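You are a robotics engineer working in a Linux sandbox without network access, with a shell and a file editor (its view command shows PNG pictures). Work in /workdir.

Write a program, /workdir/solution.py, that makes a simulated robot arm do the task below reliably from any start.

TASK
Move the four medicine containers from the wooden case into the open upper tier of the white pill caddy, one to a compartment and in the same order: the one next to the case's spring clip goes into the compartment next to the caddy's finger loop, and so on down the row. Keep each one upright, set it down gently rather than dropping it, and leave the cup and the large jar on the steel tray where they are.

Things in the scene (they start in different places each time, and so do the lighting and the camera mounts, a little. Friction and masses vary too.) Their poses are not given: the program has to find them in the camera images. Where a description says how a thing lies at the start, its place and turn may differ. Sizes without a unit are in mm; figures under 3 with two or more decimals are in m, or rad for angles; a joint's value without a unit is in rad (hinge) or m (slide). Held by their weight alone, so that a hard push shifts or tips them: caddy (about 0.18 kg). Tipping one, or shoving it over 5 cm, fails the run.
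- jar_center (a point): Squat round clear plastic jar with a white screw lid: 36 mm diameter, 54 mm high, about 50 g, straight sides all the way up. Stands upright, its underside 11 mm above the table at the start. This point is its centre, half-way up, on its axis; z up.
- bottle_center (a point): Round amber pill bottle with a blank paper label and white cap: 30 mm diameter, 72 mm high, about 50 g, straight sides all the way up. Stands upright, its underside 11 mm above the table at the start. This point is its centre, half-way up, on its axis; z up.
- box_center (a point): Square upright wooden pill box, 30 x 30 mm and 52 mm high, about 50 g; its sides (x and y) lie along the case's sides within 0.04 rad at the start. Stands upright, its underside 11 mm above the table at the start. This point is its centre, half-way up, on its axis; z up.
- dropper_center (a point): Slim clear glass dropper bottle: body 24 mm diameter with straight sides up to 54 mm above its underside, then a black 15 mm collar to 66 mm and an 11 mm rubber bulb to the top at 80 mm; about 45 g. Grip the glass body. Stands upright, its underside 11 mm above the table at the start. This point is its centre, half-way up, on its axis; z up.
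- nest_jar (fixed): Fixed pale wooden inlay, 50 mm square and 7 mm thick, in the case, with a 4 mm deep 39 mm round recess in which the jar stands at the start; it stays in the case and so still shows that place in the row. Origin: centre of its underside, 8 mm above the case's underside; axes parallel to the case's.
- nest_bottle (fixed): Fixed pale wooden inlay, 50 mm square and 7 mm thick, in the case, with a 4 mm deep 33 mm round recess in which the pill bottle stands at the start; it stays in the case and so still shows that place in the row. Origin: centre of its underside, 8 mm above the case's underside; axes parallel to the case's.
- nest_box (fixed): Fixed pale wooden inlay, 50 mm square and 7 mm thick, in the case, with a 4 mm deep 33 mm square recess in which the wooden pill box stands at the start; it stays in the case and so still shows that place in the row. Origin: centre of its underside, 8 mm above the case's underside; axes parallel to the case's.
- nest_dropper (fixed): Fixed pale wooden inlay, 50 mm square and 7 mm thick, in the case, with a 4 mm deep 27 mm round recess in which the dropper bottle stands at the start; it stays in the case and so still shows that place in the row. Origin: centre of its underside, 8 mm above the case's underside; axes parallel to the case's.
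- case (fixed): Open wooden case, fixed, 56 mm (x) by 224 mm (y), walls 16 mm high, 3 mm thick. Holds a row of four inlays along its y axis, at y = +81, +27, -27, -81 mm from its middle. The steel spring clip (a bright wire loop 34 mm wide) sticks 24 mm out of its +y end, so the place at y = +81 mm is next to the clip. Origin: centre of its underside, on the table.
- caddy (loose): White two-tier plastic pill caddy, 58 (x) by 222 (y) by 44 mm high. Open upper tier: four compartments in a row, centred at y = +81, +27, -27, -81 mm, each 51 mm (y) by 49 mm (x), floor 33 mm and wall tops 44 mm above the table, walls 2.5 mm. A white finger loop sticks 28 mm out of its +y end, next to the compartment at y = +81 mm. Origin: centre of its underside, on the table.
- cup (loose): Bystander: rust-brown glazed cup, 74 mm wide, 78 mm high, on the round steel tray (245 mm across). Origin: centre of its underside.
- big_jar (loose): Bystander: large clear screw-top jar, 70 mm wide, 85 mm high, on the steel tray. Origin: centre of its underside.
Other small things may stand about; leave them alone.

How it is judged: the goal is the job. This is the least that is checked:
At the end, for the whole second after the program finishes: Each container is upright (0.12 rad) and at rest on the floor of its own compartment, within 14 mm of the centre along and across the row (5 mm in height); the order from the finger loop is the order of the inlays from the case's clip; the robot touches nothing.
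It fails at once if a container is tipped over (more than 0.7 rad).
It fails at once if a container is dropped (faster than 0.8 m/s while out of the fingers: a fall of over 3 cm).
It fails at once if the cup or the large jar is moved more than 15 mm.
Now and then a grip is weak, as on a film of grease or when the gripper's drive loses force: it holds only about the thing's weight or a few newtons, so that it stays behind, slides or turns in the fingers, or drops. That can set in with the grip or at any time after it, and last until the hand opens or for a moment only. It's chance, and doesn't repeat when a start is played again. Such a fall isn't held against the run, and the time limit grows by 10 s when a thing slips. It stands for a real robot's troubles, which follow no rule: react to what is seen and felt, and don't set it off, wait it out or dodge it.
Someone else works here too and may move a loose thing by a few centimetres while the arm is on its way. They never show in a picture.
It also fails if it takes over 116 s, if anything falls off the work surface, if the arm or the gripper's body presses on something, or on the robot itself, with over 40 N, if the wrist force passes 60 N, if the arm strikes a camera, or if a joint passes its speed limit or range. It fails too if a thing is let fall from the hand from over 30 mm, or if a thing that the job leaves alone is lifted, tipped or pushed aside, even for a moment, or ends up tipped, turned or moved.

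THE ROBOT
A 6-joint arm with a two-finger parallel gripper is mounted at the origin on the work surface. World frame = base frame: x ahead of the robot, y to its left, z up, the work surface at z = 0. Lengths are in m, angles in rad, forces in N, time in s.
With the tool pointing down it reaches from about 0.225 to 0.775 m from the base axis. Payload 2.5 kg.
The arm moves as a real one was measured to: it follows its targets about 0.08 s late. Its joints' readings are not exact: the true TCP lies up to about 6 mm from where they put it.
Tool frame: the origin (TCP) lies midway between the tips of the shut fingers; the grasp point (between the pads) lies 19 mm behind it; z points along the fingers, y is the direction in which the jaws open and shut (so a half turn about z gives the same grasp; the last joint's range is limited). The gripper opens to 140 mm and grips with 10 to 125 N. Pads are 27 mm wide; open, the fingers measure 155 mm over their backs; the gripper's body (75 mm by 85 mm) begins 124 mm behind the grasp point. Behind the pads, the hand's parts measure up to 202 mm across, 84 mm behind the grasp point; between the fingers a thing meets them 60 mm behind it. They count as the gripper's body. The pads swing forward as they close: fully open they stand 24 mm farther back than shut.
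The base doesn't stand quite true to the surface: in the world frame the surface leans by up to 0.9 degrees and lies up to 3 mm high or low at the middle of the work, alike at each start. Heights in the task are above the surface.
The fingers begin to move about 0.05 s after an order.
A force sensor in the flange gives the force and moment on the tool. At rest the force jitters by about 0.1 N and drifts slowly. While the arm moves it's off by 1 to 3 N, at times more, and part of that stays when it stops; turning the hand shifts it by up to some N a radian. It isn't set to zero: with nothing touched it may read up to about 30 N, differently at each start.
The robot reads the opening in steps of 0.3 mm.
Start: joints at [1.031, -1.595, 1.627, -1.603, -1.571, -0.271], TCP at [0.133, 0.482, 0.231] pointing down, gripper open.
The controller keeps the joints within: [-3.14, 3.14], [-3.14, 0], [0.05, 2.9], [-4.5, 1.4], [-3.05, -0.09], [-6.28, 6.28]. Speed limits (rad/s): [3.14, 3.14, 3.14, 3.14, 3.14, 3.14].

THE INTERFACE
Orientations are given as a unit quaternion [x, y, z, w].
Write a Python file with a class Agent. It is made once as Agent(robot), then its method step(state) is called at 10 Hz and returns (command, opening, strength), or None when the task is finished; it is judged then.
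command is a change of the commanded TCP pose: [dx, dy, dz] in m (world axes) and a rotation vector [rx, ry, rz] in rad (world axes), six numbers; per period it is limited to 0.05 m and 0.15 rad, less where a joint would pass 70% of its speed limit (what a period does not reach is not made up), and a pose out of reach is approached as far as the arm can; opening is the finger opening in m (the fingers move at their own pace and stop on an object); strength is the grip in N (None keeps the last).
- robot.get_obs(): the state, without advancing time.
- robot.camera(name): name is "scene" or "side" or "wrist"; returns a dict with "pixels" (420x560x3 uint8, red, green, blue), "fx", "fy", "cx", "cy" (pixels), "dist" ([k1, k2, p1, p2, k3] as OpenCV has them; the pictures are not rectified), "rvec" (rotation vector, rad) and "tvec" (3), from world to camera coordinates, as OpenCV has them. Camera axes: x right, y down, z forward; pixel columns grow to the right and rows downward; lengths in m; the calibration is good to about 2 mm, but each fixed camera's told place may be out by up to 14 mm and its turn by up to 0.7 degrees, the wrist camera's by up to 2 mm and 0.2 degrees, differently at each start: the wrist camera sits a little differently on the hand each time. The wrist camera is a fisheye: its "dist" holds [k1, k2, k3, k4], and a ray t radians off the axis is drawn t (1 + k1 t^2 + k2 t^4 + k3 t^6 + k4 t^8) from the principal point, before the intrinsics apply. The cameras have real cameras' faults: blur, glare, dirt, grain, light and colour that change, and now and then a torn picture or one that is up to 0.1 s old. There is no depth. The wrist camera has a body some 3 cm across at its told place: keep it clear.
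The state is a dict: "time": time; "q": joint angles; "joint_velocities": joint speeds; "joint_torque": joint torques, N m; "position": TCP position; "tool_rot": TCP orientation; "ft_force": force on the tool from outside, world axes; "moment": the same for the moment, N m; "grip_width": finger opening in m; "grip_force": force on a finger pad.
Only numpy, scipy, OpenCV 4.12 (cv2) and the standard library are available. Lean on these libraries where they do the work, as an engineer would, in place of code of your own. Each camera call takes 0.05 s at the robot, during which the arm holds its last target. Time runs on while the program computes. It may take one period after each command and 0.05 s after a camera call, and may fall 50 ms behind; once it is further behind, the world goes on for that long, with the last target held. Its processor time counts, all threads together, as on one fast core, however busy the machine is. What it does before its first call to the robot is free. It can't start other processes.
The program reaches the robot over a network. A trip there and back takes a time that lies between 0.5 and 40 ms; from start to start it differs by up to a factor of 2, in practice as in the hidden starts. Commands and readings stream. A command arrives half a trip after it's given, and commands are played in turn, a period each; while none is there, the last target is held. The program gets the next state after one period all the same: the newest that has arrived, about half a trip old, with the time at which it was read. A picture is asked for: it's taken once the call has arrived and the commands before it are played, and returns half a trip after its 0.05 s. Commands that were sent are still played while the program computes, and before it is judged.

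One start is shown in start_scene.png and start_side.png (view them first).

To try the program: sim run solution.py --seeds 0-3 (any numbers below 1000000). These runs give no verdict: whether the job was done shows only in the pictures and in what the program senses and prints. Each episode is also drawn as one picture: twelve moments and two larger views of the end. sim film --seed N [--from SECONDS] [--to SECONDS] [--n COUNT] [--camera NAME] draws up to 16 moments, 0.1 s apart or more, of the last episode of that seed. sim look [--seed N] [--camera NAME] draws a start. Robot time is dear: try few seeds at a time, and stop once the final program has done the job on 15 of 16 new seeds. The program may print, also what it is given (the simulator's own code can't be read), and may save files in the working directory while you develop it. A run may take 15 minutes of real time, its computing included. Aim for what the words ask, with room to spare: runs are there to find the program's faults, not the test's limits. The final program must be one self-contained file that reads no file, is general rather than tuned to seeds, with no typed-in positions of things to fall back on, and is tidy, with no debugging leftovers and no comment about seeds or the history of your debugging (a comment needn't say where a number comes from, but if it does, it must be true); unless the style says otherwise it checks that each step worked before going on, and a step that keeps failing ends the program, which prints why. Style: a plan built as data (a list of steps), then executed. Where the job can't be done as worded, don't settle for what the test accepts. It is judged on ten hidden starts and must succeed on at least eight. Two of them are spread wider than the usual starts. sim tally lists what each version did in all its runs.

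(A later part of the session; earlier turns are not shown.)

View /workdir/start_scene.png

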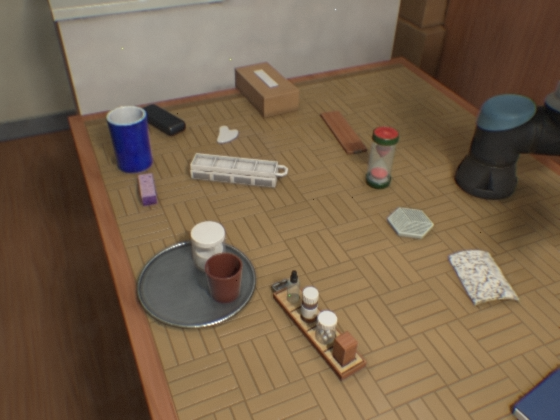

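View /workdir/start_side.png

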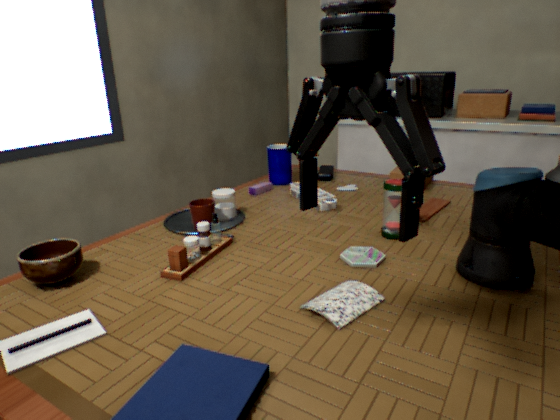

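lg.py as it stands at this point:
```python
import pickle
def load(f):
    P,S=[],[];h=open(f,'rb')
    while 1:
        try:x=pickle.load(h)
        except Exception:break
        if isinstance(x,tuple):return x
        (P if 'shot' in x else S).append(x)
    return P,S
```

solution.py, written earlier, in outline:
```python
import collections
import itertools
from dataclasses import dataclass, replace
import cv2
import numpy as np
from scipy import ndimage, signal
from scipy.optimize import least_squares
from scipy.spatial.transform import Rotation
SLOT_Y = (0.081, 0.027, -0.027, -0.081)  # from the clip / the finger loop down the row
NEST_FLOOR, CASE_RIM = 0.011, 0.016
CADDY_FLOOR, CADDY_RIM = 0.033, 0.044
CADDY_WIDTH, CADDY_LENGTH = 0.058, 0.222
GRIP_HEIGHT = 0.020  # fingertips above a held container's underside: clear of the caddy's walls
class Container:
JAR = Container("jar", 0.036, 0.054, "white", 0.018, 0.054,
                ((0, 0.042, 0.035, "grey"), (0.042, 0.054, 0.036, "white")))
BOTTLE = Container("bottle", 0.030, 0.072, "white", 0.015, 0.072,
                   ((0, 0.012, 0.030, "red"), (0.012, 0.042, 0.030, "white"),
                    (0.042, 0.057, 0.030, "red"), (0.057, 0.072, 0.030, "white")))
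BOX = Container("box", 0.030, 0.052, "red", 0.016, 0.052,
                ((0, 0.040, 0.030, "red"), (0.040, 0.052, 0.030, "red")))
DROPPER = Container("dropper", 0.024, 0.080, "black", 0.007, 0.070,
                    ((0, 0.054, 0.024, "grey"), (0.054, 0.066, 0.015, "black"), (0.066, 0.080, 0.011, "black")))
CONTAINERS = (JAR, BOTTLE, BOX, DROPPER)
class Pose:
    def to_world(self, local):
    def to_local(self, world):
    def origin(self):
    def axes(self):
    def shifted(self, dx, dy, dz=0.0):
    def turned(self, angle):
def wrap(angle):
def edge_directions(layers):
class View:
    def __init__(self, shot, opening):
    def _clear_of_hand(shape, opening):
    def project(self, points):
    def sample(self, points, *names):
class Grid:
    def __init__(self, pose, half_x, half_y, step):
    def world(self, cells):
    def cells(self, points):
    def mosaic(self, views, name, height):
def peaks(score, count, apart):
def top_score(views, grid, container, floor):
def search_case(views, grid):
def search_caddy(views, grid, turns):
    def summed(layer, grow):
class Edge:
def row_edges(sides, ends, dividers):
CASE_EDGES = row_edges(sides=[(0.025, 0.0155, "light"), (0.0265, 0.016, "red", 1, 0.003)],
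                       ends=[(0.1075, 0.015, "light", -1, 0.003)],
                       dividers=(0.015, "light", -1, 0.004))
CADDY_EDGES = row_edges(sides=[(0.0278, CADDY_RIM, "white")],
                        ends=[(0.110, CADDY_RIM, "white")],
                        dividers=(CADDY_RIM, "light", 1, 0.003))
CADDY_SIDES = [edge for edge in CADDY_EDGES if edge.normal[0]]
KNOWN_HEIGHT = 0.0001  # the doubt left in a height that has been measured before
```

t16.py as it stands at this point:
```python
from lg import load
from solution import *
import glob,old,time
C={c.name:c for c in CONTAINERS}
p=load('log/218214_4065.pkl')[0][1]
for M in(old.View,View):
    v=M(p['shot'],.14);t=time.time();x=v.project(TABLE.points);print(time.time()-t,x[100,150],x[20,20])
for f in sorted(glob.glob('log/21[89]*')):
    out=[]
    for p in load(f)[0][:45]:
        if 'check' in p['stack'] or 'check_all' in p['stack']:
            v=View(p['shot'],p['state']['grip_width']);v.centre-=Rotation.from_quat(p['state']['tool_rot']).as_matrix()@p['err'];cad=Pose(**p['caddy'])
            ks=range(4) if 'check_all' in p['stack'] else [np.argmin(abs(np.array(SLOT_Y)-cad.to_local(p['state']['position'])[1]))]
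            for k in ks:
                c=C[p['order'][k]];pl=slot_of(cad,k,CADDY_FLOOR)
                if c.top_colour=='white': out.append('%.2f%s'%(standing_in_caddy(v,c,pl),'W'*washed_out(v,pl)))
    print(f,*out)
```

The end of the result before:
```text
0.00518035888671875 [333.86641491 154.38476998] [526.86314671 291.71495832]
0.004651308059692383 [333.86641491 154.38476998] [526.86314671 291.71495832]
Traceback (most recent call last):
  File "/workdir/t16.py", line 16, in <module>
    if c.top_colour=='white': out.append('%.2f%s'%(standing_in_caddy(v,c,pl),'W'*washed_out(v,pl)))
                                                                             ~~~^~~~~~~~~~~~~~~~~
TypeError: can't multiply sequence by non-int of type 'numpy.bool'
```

```bash
cd /workdir; sed -i "s/'W'\*washed_out(v,pl)/'W'*int(washed_out(v,pl))/" t16.py; python3 t16.py
```

```text
0.007470846176147461 [333.86641491 154.38476998] [526.86314671 291.71495832]
0.00582122802734375 [333.86641491 154.38476998] [526.86314671 291.71495832]
log/218214_4065.pkl 0.39W 0.22W 0.48W 0.31W 0.58W 0.28W 0.22W 0.09W
log/218489_7542.pkl 0.60 0.66 0.68 0.51
log/218489_7543.pkl 0.57 0.64 0.69 0.75
log/218489_7545.pkl 0.69W 0.61 0.46 0.66 0.42 0.69
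log/218489_7546.pkl 0.70 0.75 0.57 0.56
log/218632_12860.pkl 0.41W 0.52W 0.68W 0.58W 0.68W 0.68W
log/218637_13023.pkl 0.47W 0.51W 0.67 0.56
log/218640_13125.pkl 0.24W 0.49W 0.56W 0.71W
log/218964_21386.pkl 0.62 0.64 0.60 0.51
log/218964_21389.pkl 0.67 0.74 0.68 0.77
log/218965_21383.pkl 0.60 0.70 0.66 0.67
log/218965_21388.pkl 0.61
log/219265_31056.pkl
```

```bash
cd /workdir; sim run solution.py --seeds 100-107 | cut -c1-180 | grep -v "stands in compartment\|printed:"
```

```text
seed 100: ran (53.53 s, 0.48 s of it while the program computed)
  peaks (forces smoothed over 0.04 s; joint_speed as a share of its limit): {'wrist_N': 12.16, 'joint_speed': 0.58}
      6.8 s: order from the clip: box, jar, bottle, dropper
     52.1 s: done: all four containers stand in the caddy
seed 101: ran (56.24 s, 0.57 s of it while the program computed)
  peaks (forces smoothed over 0.04 s; joint_speed as a share of its limit): {'wrist_N': 19.51, 'joint_speed': 0.58}
      8.0 s: order from the clip: dropper, bottle, box, jar
     54.8 s: done: all four containers stand in the caddy
seed 102: ran (56.61 s, 0.76 s of it while the program computed)
  peaks (forces smoothed over 0.04 s; joint_speed as a share of its limit): {'wrist_N': 21.45, 'joint_speed': 0.56}; upsets: ['caddy was moved 26 mm at 4.8 s']
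      7.2 s: order from the clip: jar, bottle, dropper, box
     55.1 s: done: all four containers stand in the caddy
seed 103: ran (54.41 s, 0.87 s of it while the program computed)
  peaks (forces smoothed over 0.04 s; joint_speed as a share of its limit): {'wrist_N': 15.76, 'joint_speed': 0.56}; upsets: ['caddy was moved 18 mm at 5.4 s']
      7.7 s: order from the clip: jar, dropper, bottle, box
     52.9 s: done: all four containers stand in the caddy
seed 104: ran (53.38 s, 0.33 s of it while the program computed)
  peaks (forces smoothed over 0.04 s; joint_speed as a share of its limit): {'wrist_N': 14.88, 'joint_speed': 0.55}
      6.8 s: order from the clip: bottle, jar, box, dropper
     52.0 s: done: all four containers stand in the caddy
seed 105: ran (50.38 s, 0.34 s of it while the program computed)
  peaks (forces smoothed over 0.04 s; joint_speed as a share of its limit): {'wrist_N': 13.56, 'joint_speed': 0.48}; upsets: ['caddy was moved 29 mm at 4.8 s']
      6.5 s: order from the clip: dropper, jar, box, bottle
     49.0 s: done: all four containers stand in the caddy
seed 106: ran (55.79 s, 0.44 s of it while the program computed)
  peaks (forces smoothed over 0.04 s; joint_speed as a share of its limit): {'wrist_N': 17.82, 'joint_speed': 0.54}
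      7.5 s: order from the clip: bottle, jar, dropper, box
     54.4 s: done: all four containers stand in the caddy
seed 107: ran (54.98 s, 0.53 s of it while the program computed)
  peaks (forces smoothed over 0.04 s; joint_speed as a share of its limit): {'wrist_N': 14.19, 'joint_speed': 0.58}
      7.2 s: order from the clip: box, dropper, jar, bottle
     53.6 s: done: all four containers stand in the caddy
seed 100 drawn, picture: /workdir/pics/film_53_100.png
seed 101 drawn, picture: /workdir/pics/film_53_101.png
seed 102 drawn, picture: /workdir/pics/film_53_102.png
seed 103 drawn, picture: /workdir/pics/film_53_103.png
seed 104 drawn, picture: /workdir/pics/film_53_104.png
seed 105 drawn, picture: /workdir/pics/film_53_105.png
seed 106 drawn, picture: /workdir/pics/film_53_106.png
seed 107 drawn, picture: /workdir/pics/film_53_107.png
8 run
```

```bash
cd /workdir; cat > ends.py <<'E'
import cv2,numpy as np,sys,glob
im=[]
for s in range(int(sys.argv[1]),int(sys.argv[2])+1):
    x=cv2.imread(sorted(glob.glob('pics/film_*_%d.png'%s))[-1])
    a=cv2.resize(x[30:215,30:230],None,fx=2.2,fy=2.2,interpolation=cv2.INTER_CUBIC)[:400]
    b=cv2.resize(x[480:665,930:1130],None,fx=2.2,fy=2.2,interpolation=cv2.INTER_CUBIC)[:200]
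    w=cv2.resize(x[755:890,150:480],(440,180))
    sd=cv2.resize(x[830:1000,720:1094],(440,200))
    t=np.vstack([a,w,sd]);cv2.putText(t,str(s),(5,25),0,.9,(0,255,255),2);im.append(t)
cv2.imwrite('m.png',np.vstack([np.hstack(im[:4]),np.hstack(im[4:])]))
E
python3 ends.py 100 107
```

View /workdir/m.png

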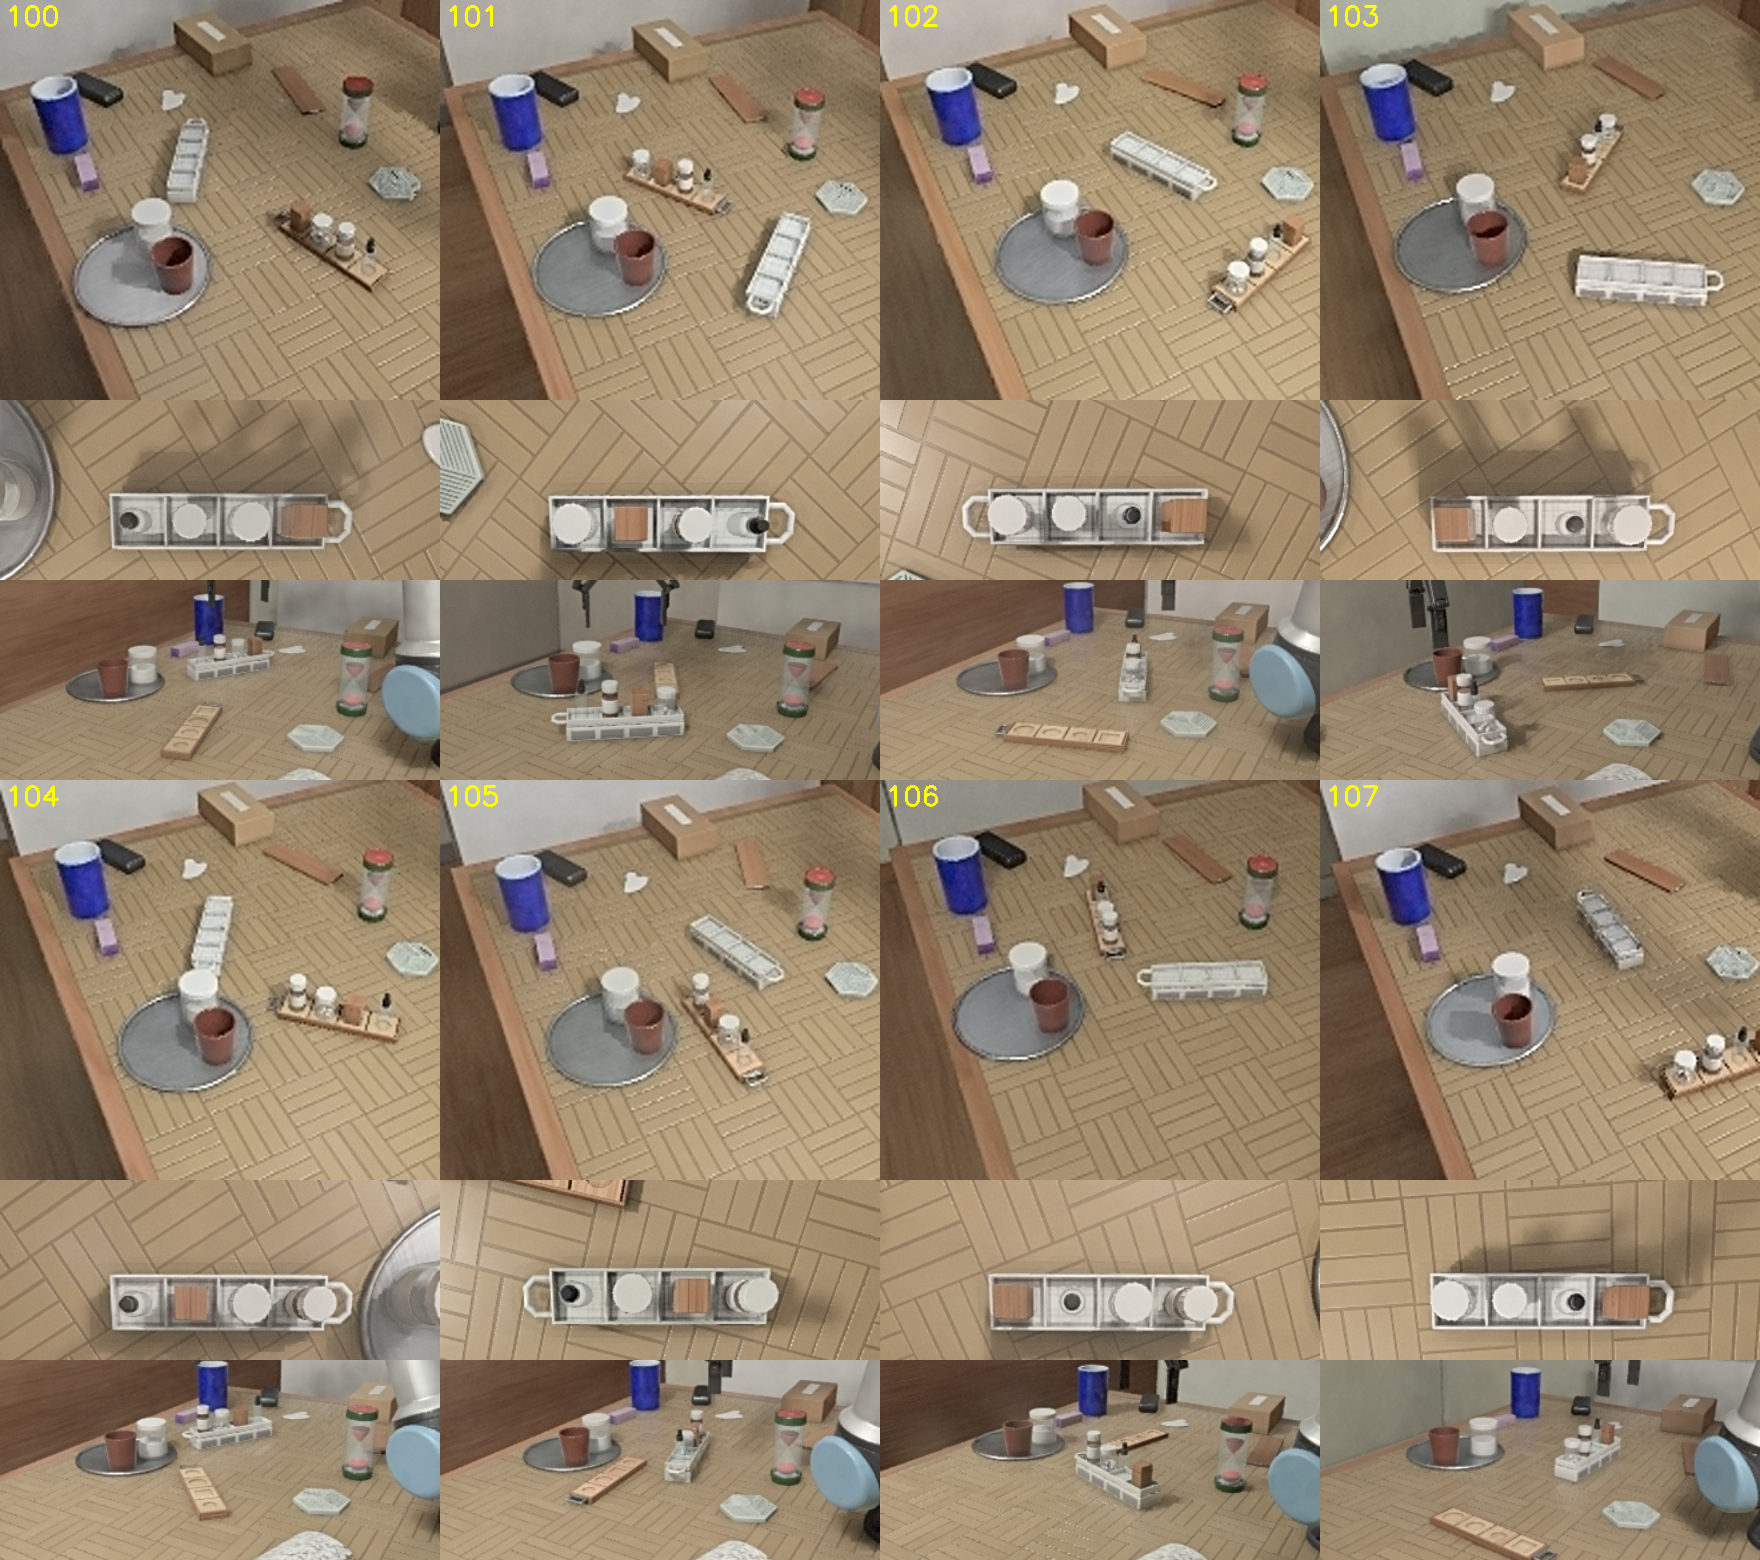

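```bash
cd /workdir; sim run solution.py --seeds 108-115 | cut -c1-180 | grep -v "stands in compartment\|printed:\|drawn"; python3 ends.py 108 115; python3 -c "
import pickle,glob,cv2,numpy as np
from scipy.optimize import least_squares
for f in sorted(glob.glob('data/survey*')):
    L=pickle.load(open(f,'rb'));c=L[0][1];h=cv2.cvtColor(c['pixels'],cv2.COLOR_RGB2HSV)
    m=np.zeros(h.shape[:2],bool);m[90:200,330:420]=1
    g=m&(h[...,0]>38)&(h[...,0]<85)&(h[...,1]>90);ys,xs=np.nonzero(g)
    if len(ys)<20:continue
    K=np.array([[c['fx'],0,c['cx']],[0,c['fy'],c['cy']],[0,0,1]]);pr=lambda p:cv2.projectPoints(np.array([p],float),c['rvec'],c['tvec'],K,c['dist'])[0].ravel()
    lo=ys>np.mean([ys.min(),ys.max()]);b=[xs[lo].mean(),ys[lo].mean()];t=[xs[~lo].mean(),ys[~lo].mean()]
    print(least_squares(lambda v:np.r_[pr([v[0],v[1],.012])-b,pr(v)-t],[.3,-.1,.1]).x.round(3))
"
```

View /workdir/m.png

```text
seed 108: ran (58.77 s, 0.61 s of it while the program computed)
  peaks (forces smoothed over 0.04 s; joint_speed as a share of its limit): {'wrist_N': 19.77, 'joint_speed': 0.42}; upsets: ['caddy was moved 27 mm at 4.8 s']
      6.9 s: order from the clip: jar, dropper, box, bottle
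     15.3 s: set_down 0 failed: the caddy is not seen where it was
     57.3 s: done: all four containers stand in the caddy
seed 109: ran (53.38 s, 0.54 s of it while the program computed)
  peaks (forces smoothed over 0.04 s; joint_speed as a share of its limit): {'wrist_N': 12.39, 'joint_speed': 0.55}
      7.2 s: order from the clip: box, bottle, jar, dropper
     52.0 s: done: all four containers stand in the caddy
seed 110: ran (53.18 s, 0.53 s of it while the program computed)
  peaks (forces smoothed over 0.04 s; joint_speed as a share of its limit): {'wrist_N': 13.86, 'joint_speed': 0.55}
      7.5 s: order from the clip: jar, bottle, box, dropper
     51.8 s: done: all four containers stand in the caddy
seed 111: ran (53.88 s, 0.63 s of it while the program computed)
  peaks (forces smoothed over 0.04 s; joint_speed as a share of its limit): {'wrist_N': 9.54, 'joint_speed': 0.55}
      6.8 s: order from the clip: box, jar, dropper, bottle
     52.5 s: done: all four containers stand in the caddy
seed 112: ran (58.13 s, 0.57 s of it while the program computed)
  peaks (forces smoothed over 0.04 s; joint_speed as a share of its limit): {'wrist_N': 17.56, 'joint_speed': 0.59}
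      7.8 s: order from the clip: box, dropper, jar, bottle
     48.8 s: set_down 3 failed: the caddy is not seen where it was
     56.6 s: done: all four containers stand in the caddy
seed 113: ran (55.79 s, 0.53 s of it while the program computed)
  peaks (forces smoothed over 0.04 s; joint_speed as a share of its limit): {'wrist_N': 18.39, 'joint_speed': 0.45}
      7.2 s: order from the clip: bottle, box, dropper, jar
     54.4 s: done: all four containers stand in the caddy
seed 114: ran (57.79 s, 0.46 s of it while the program computed)
  peaks (forces smoothed over 0.04 s; joint_speed as a share of its limit): {'wrist_N': 18.73, 'joint_speed': 0.58}
      8.0 s: order from the clip: box, bottle, dropper, jar
     56.4 s: done: all four containers stand in the caddy
seed 115: ran (54.31 s, 0.54 s of it while the program computed)
  peaks (forces smoothed over 0.04 s; joint_speed as a share of its limit): {'wrist_N': 11.26, 'joint_speed': 0.55}
      7.5 s: order from the clip: dropper, bottle, jar, box
     52.8 s: done: all four containers stand in the caddy
8 run
[ 0.255 -0.102  0.147]
[ 0.275 -0.087  0.145]
[ 0.27  -0.108  0.146]
[ 0.277 -0.086  0.146]
[ 0.277 -0.091  0.145]
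[ 0.254 -0.08   0.146]
```

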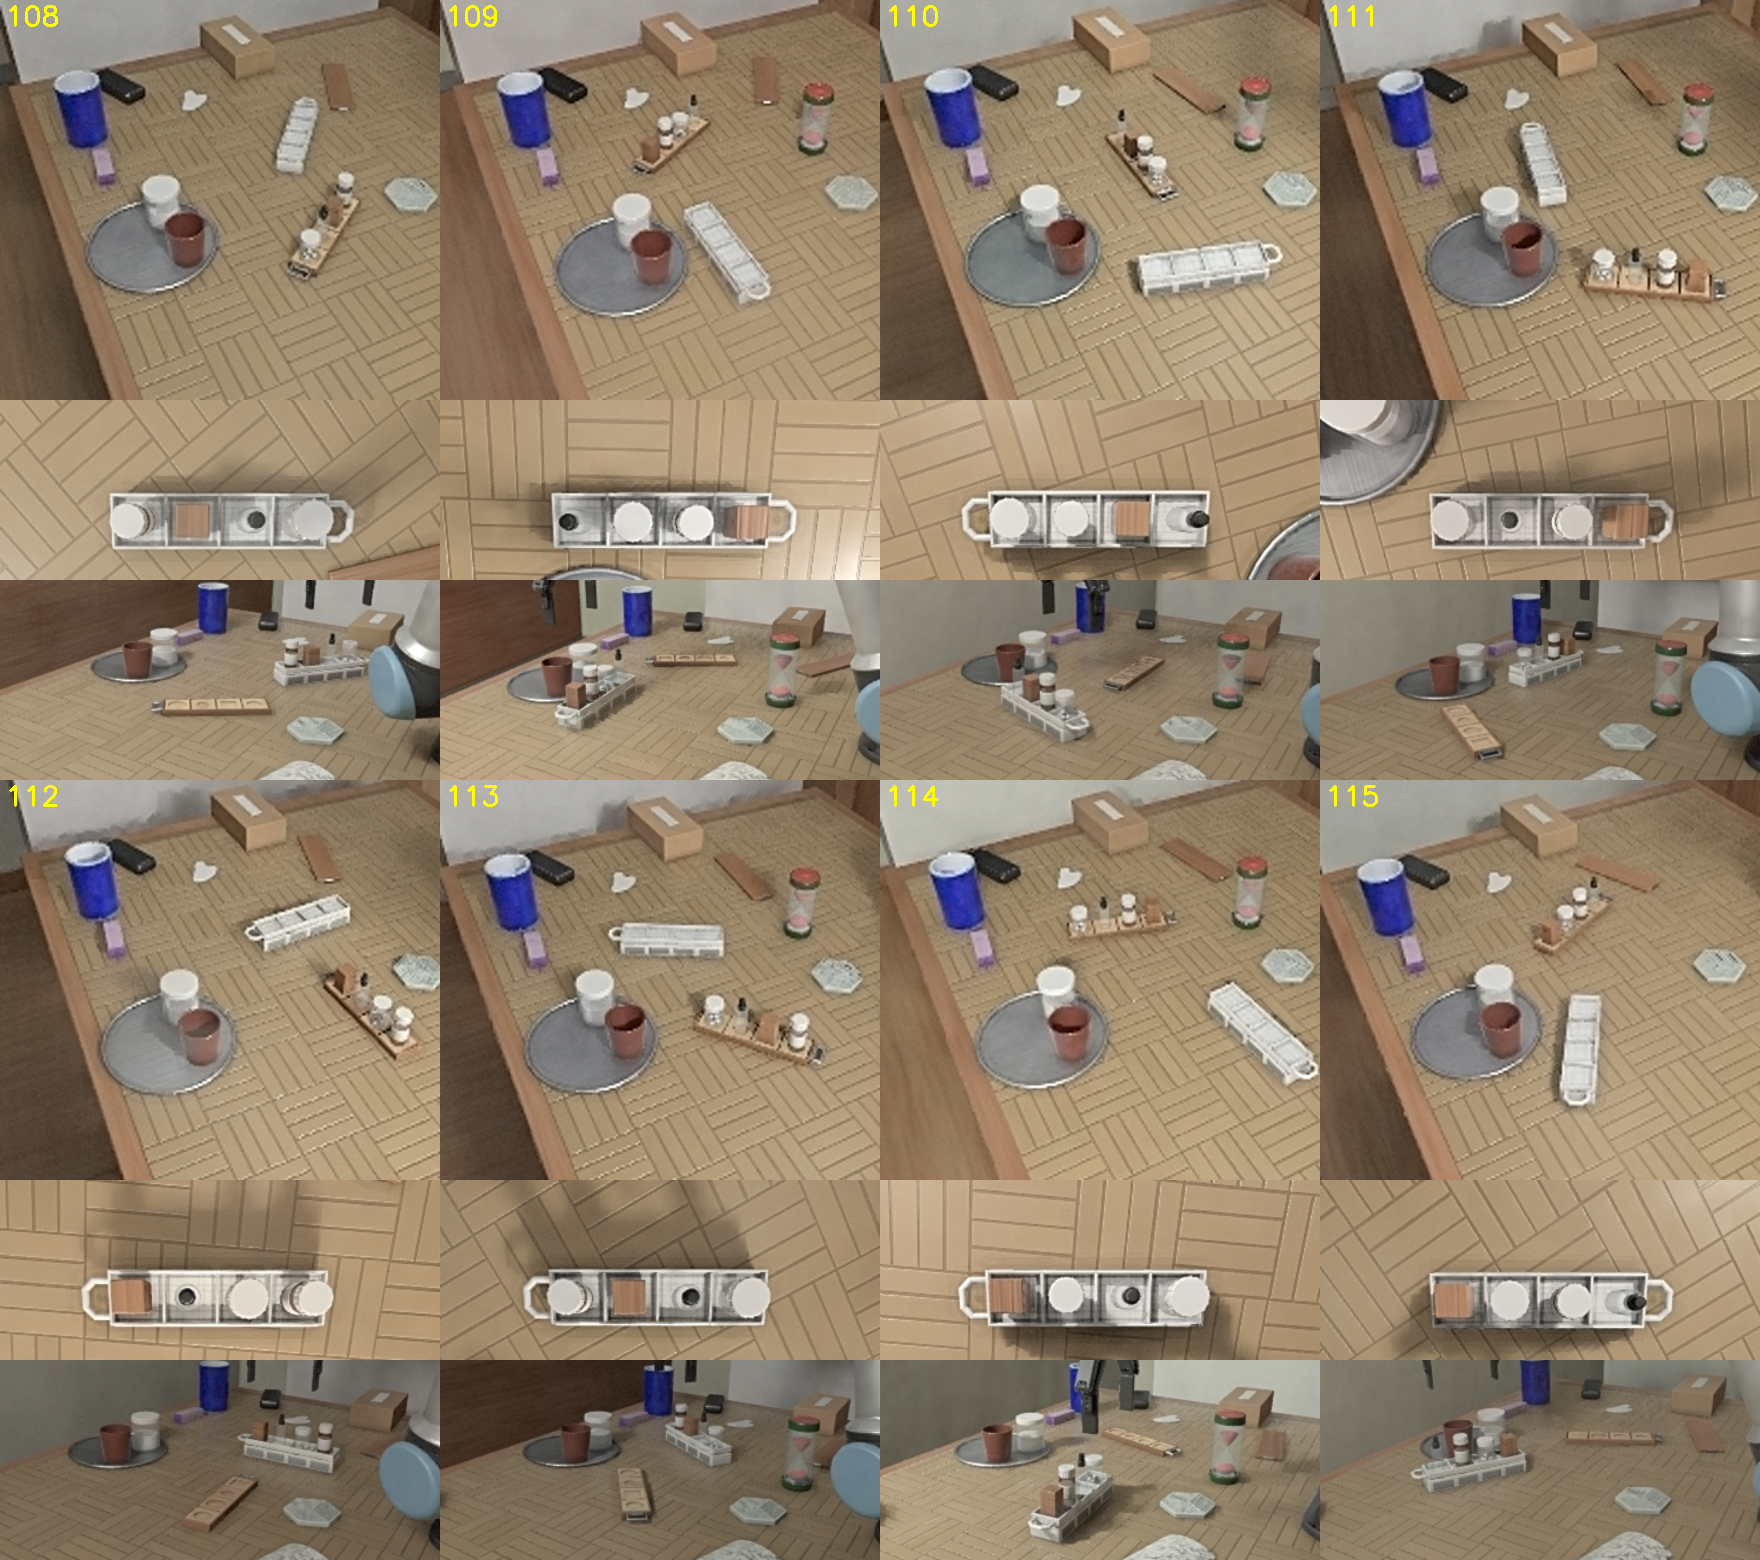

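```bash
cd /workdir; cat > t17.py <<'E'
from lg import load
from solution import *
P=load('log/218965_21383.pkl')[0];C={c.name:c for c in CONTAINERS}
ex=[p for p in P if 'examine' in p['stack']][-1]
class Stub:
    def __init__(s): s.p=np.array(ex['state']['position']);s.R=Rotation.from_quat(ex['state']['tool_rot']);s.w=.14;s.f=0;s.t=0
    def get_obs(s): return dict(time=s.t,position=s.p,tool_rot=s.R.as_quat(),ft_force=np.zeros(3),grip_width=s.w,grip_force=s.f)
    def camera(s,n): return ex['shot']
def run(plan,weak):
    r=Stub();a=Agent(r);a.case=Pose(**ex['case']);a.caddy=Pose(**ex['caddy']);a.order=tuple(C[n] for n in ex['order'])
    a.clutter=covered_cells([View(p['shot'],.14) for p in P[:3]],TABLE)&~a.rows(.03);a.strays[0]=Pose(.489,-.082,.005,3.04)
    a.set_down=a.check=lambda slot:iter(())
    a.commands=a.execute(plan);opens=0
    while (o:=a.step(r.get_obs())) is not None and r.t<150:
        r.t+=.1;r.p=r.p+o[0][:3];r.R=Rotation.from_rotvec(o[0][3:])*r.R
        opens+=r.f>0 and o[1]>0;r.w=max(o[1],.0347);r.f=0 if o[1] else 4 if weak and not opens and r.p[2]>.04 else 25
    print('tool z',r.R.apply([0,0,1]).round(3))
run([('stand_up',0)],False);run(transfer(0),True)
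E
python3 t17.py; sim tally | tail -12; grep -n "print(\|open(\|seed" solution.py; awk 'length>120' solution.py; wc -l solution.py
```

```text
 24.5 s: the jar stands upright
 32.7 s: done: all four containers stand in the caddy
tool z [ 0. -0. -1.]
 11.7 s: carry 0 failed: the grip weakened, so the jar was put back
 18.5 s: done: all four containers stand in the caddy
tool z [ 0. -0. -1.]
version 2, probe2.py: 6 runs, on seeds 3-8; peak wrist force 3 N, highest fall 0 mm, largest shift of a thing to be left alone 0 mm
version 3, probe3.py: 3 runs, on seeds 9-11; peak wrist force 3 N, highest fall 0 mm, largest shift of a thing to be left alone 0 mm
version 4, dev.py: 2 runs, on seeds 12-13; peak wrist force 63 N, highest fall 0 mm, largest shift of a thing to be left alone 0 mm
version 5, dev.py: 4 runs, on seeds 12-15; peak wrist force 19 N, highest fall 0 mm, largest shift of a thing to be left alone 0 mm
version 6, dev.py: 8 runs, on seeds 16-23; peak wrist force 17 N, highest fall 94 mm, largest shift of a thing to be left alone 0 mm
version 7, drop.py: 3 runs, on seeds 24-26; peak wrist force 10 N, highest fall 112 mm, largest shift of a thing to be left alone 11 mm
version 8, dev.py: 1 runs, on seeds 24; peak wrist force 21 N, highest fall 0 mm, largest shift of a thing to be left alone 0 mm
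version 9, drop.py: 4 runs, on seeds 27-30; peak wrist force 62 N, highest fall 116 mm, largest shift of a thing to be left alone 0 mm
version 10, dev.py: 8 runs, on seeds 24,31-37; peak wrist force 42 N, highest fall 0 mm, largest shift of a thing to be left alone 0 mm
version 11, drop.py: 4 runs, on seeds 38-41; peak wrist force 38 N, highest fall 109 mm, largest shift of a thing to be left alone 0 mm
version 12, dev.py: 1 runs, on seeds 24; peak wrist force 14 N, highest fall 0 mm, largest shift of a thing to be left alone 0 mm
version 13, solution.py as it stands: 16 runs, on seeds 100-115; peak wrist force 21 N, highest fall 0 mm, largest shift of a thing to be left alone 0 mm
738:        print(f"{self.arm.state['time']:5.1f} s: {text}")
1077 solution.py
```

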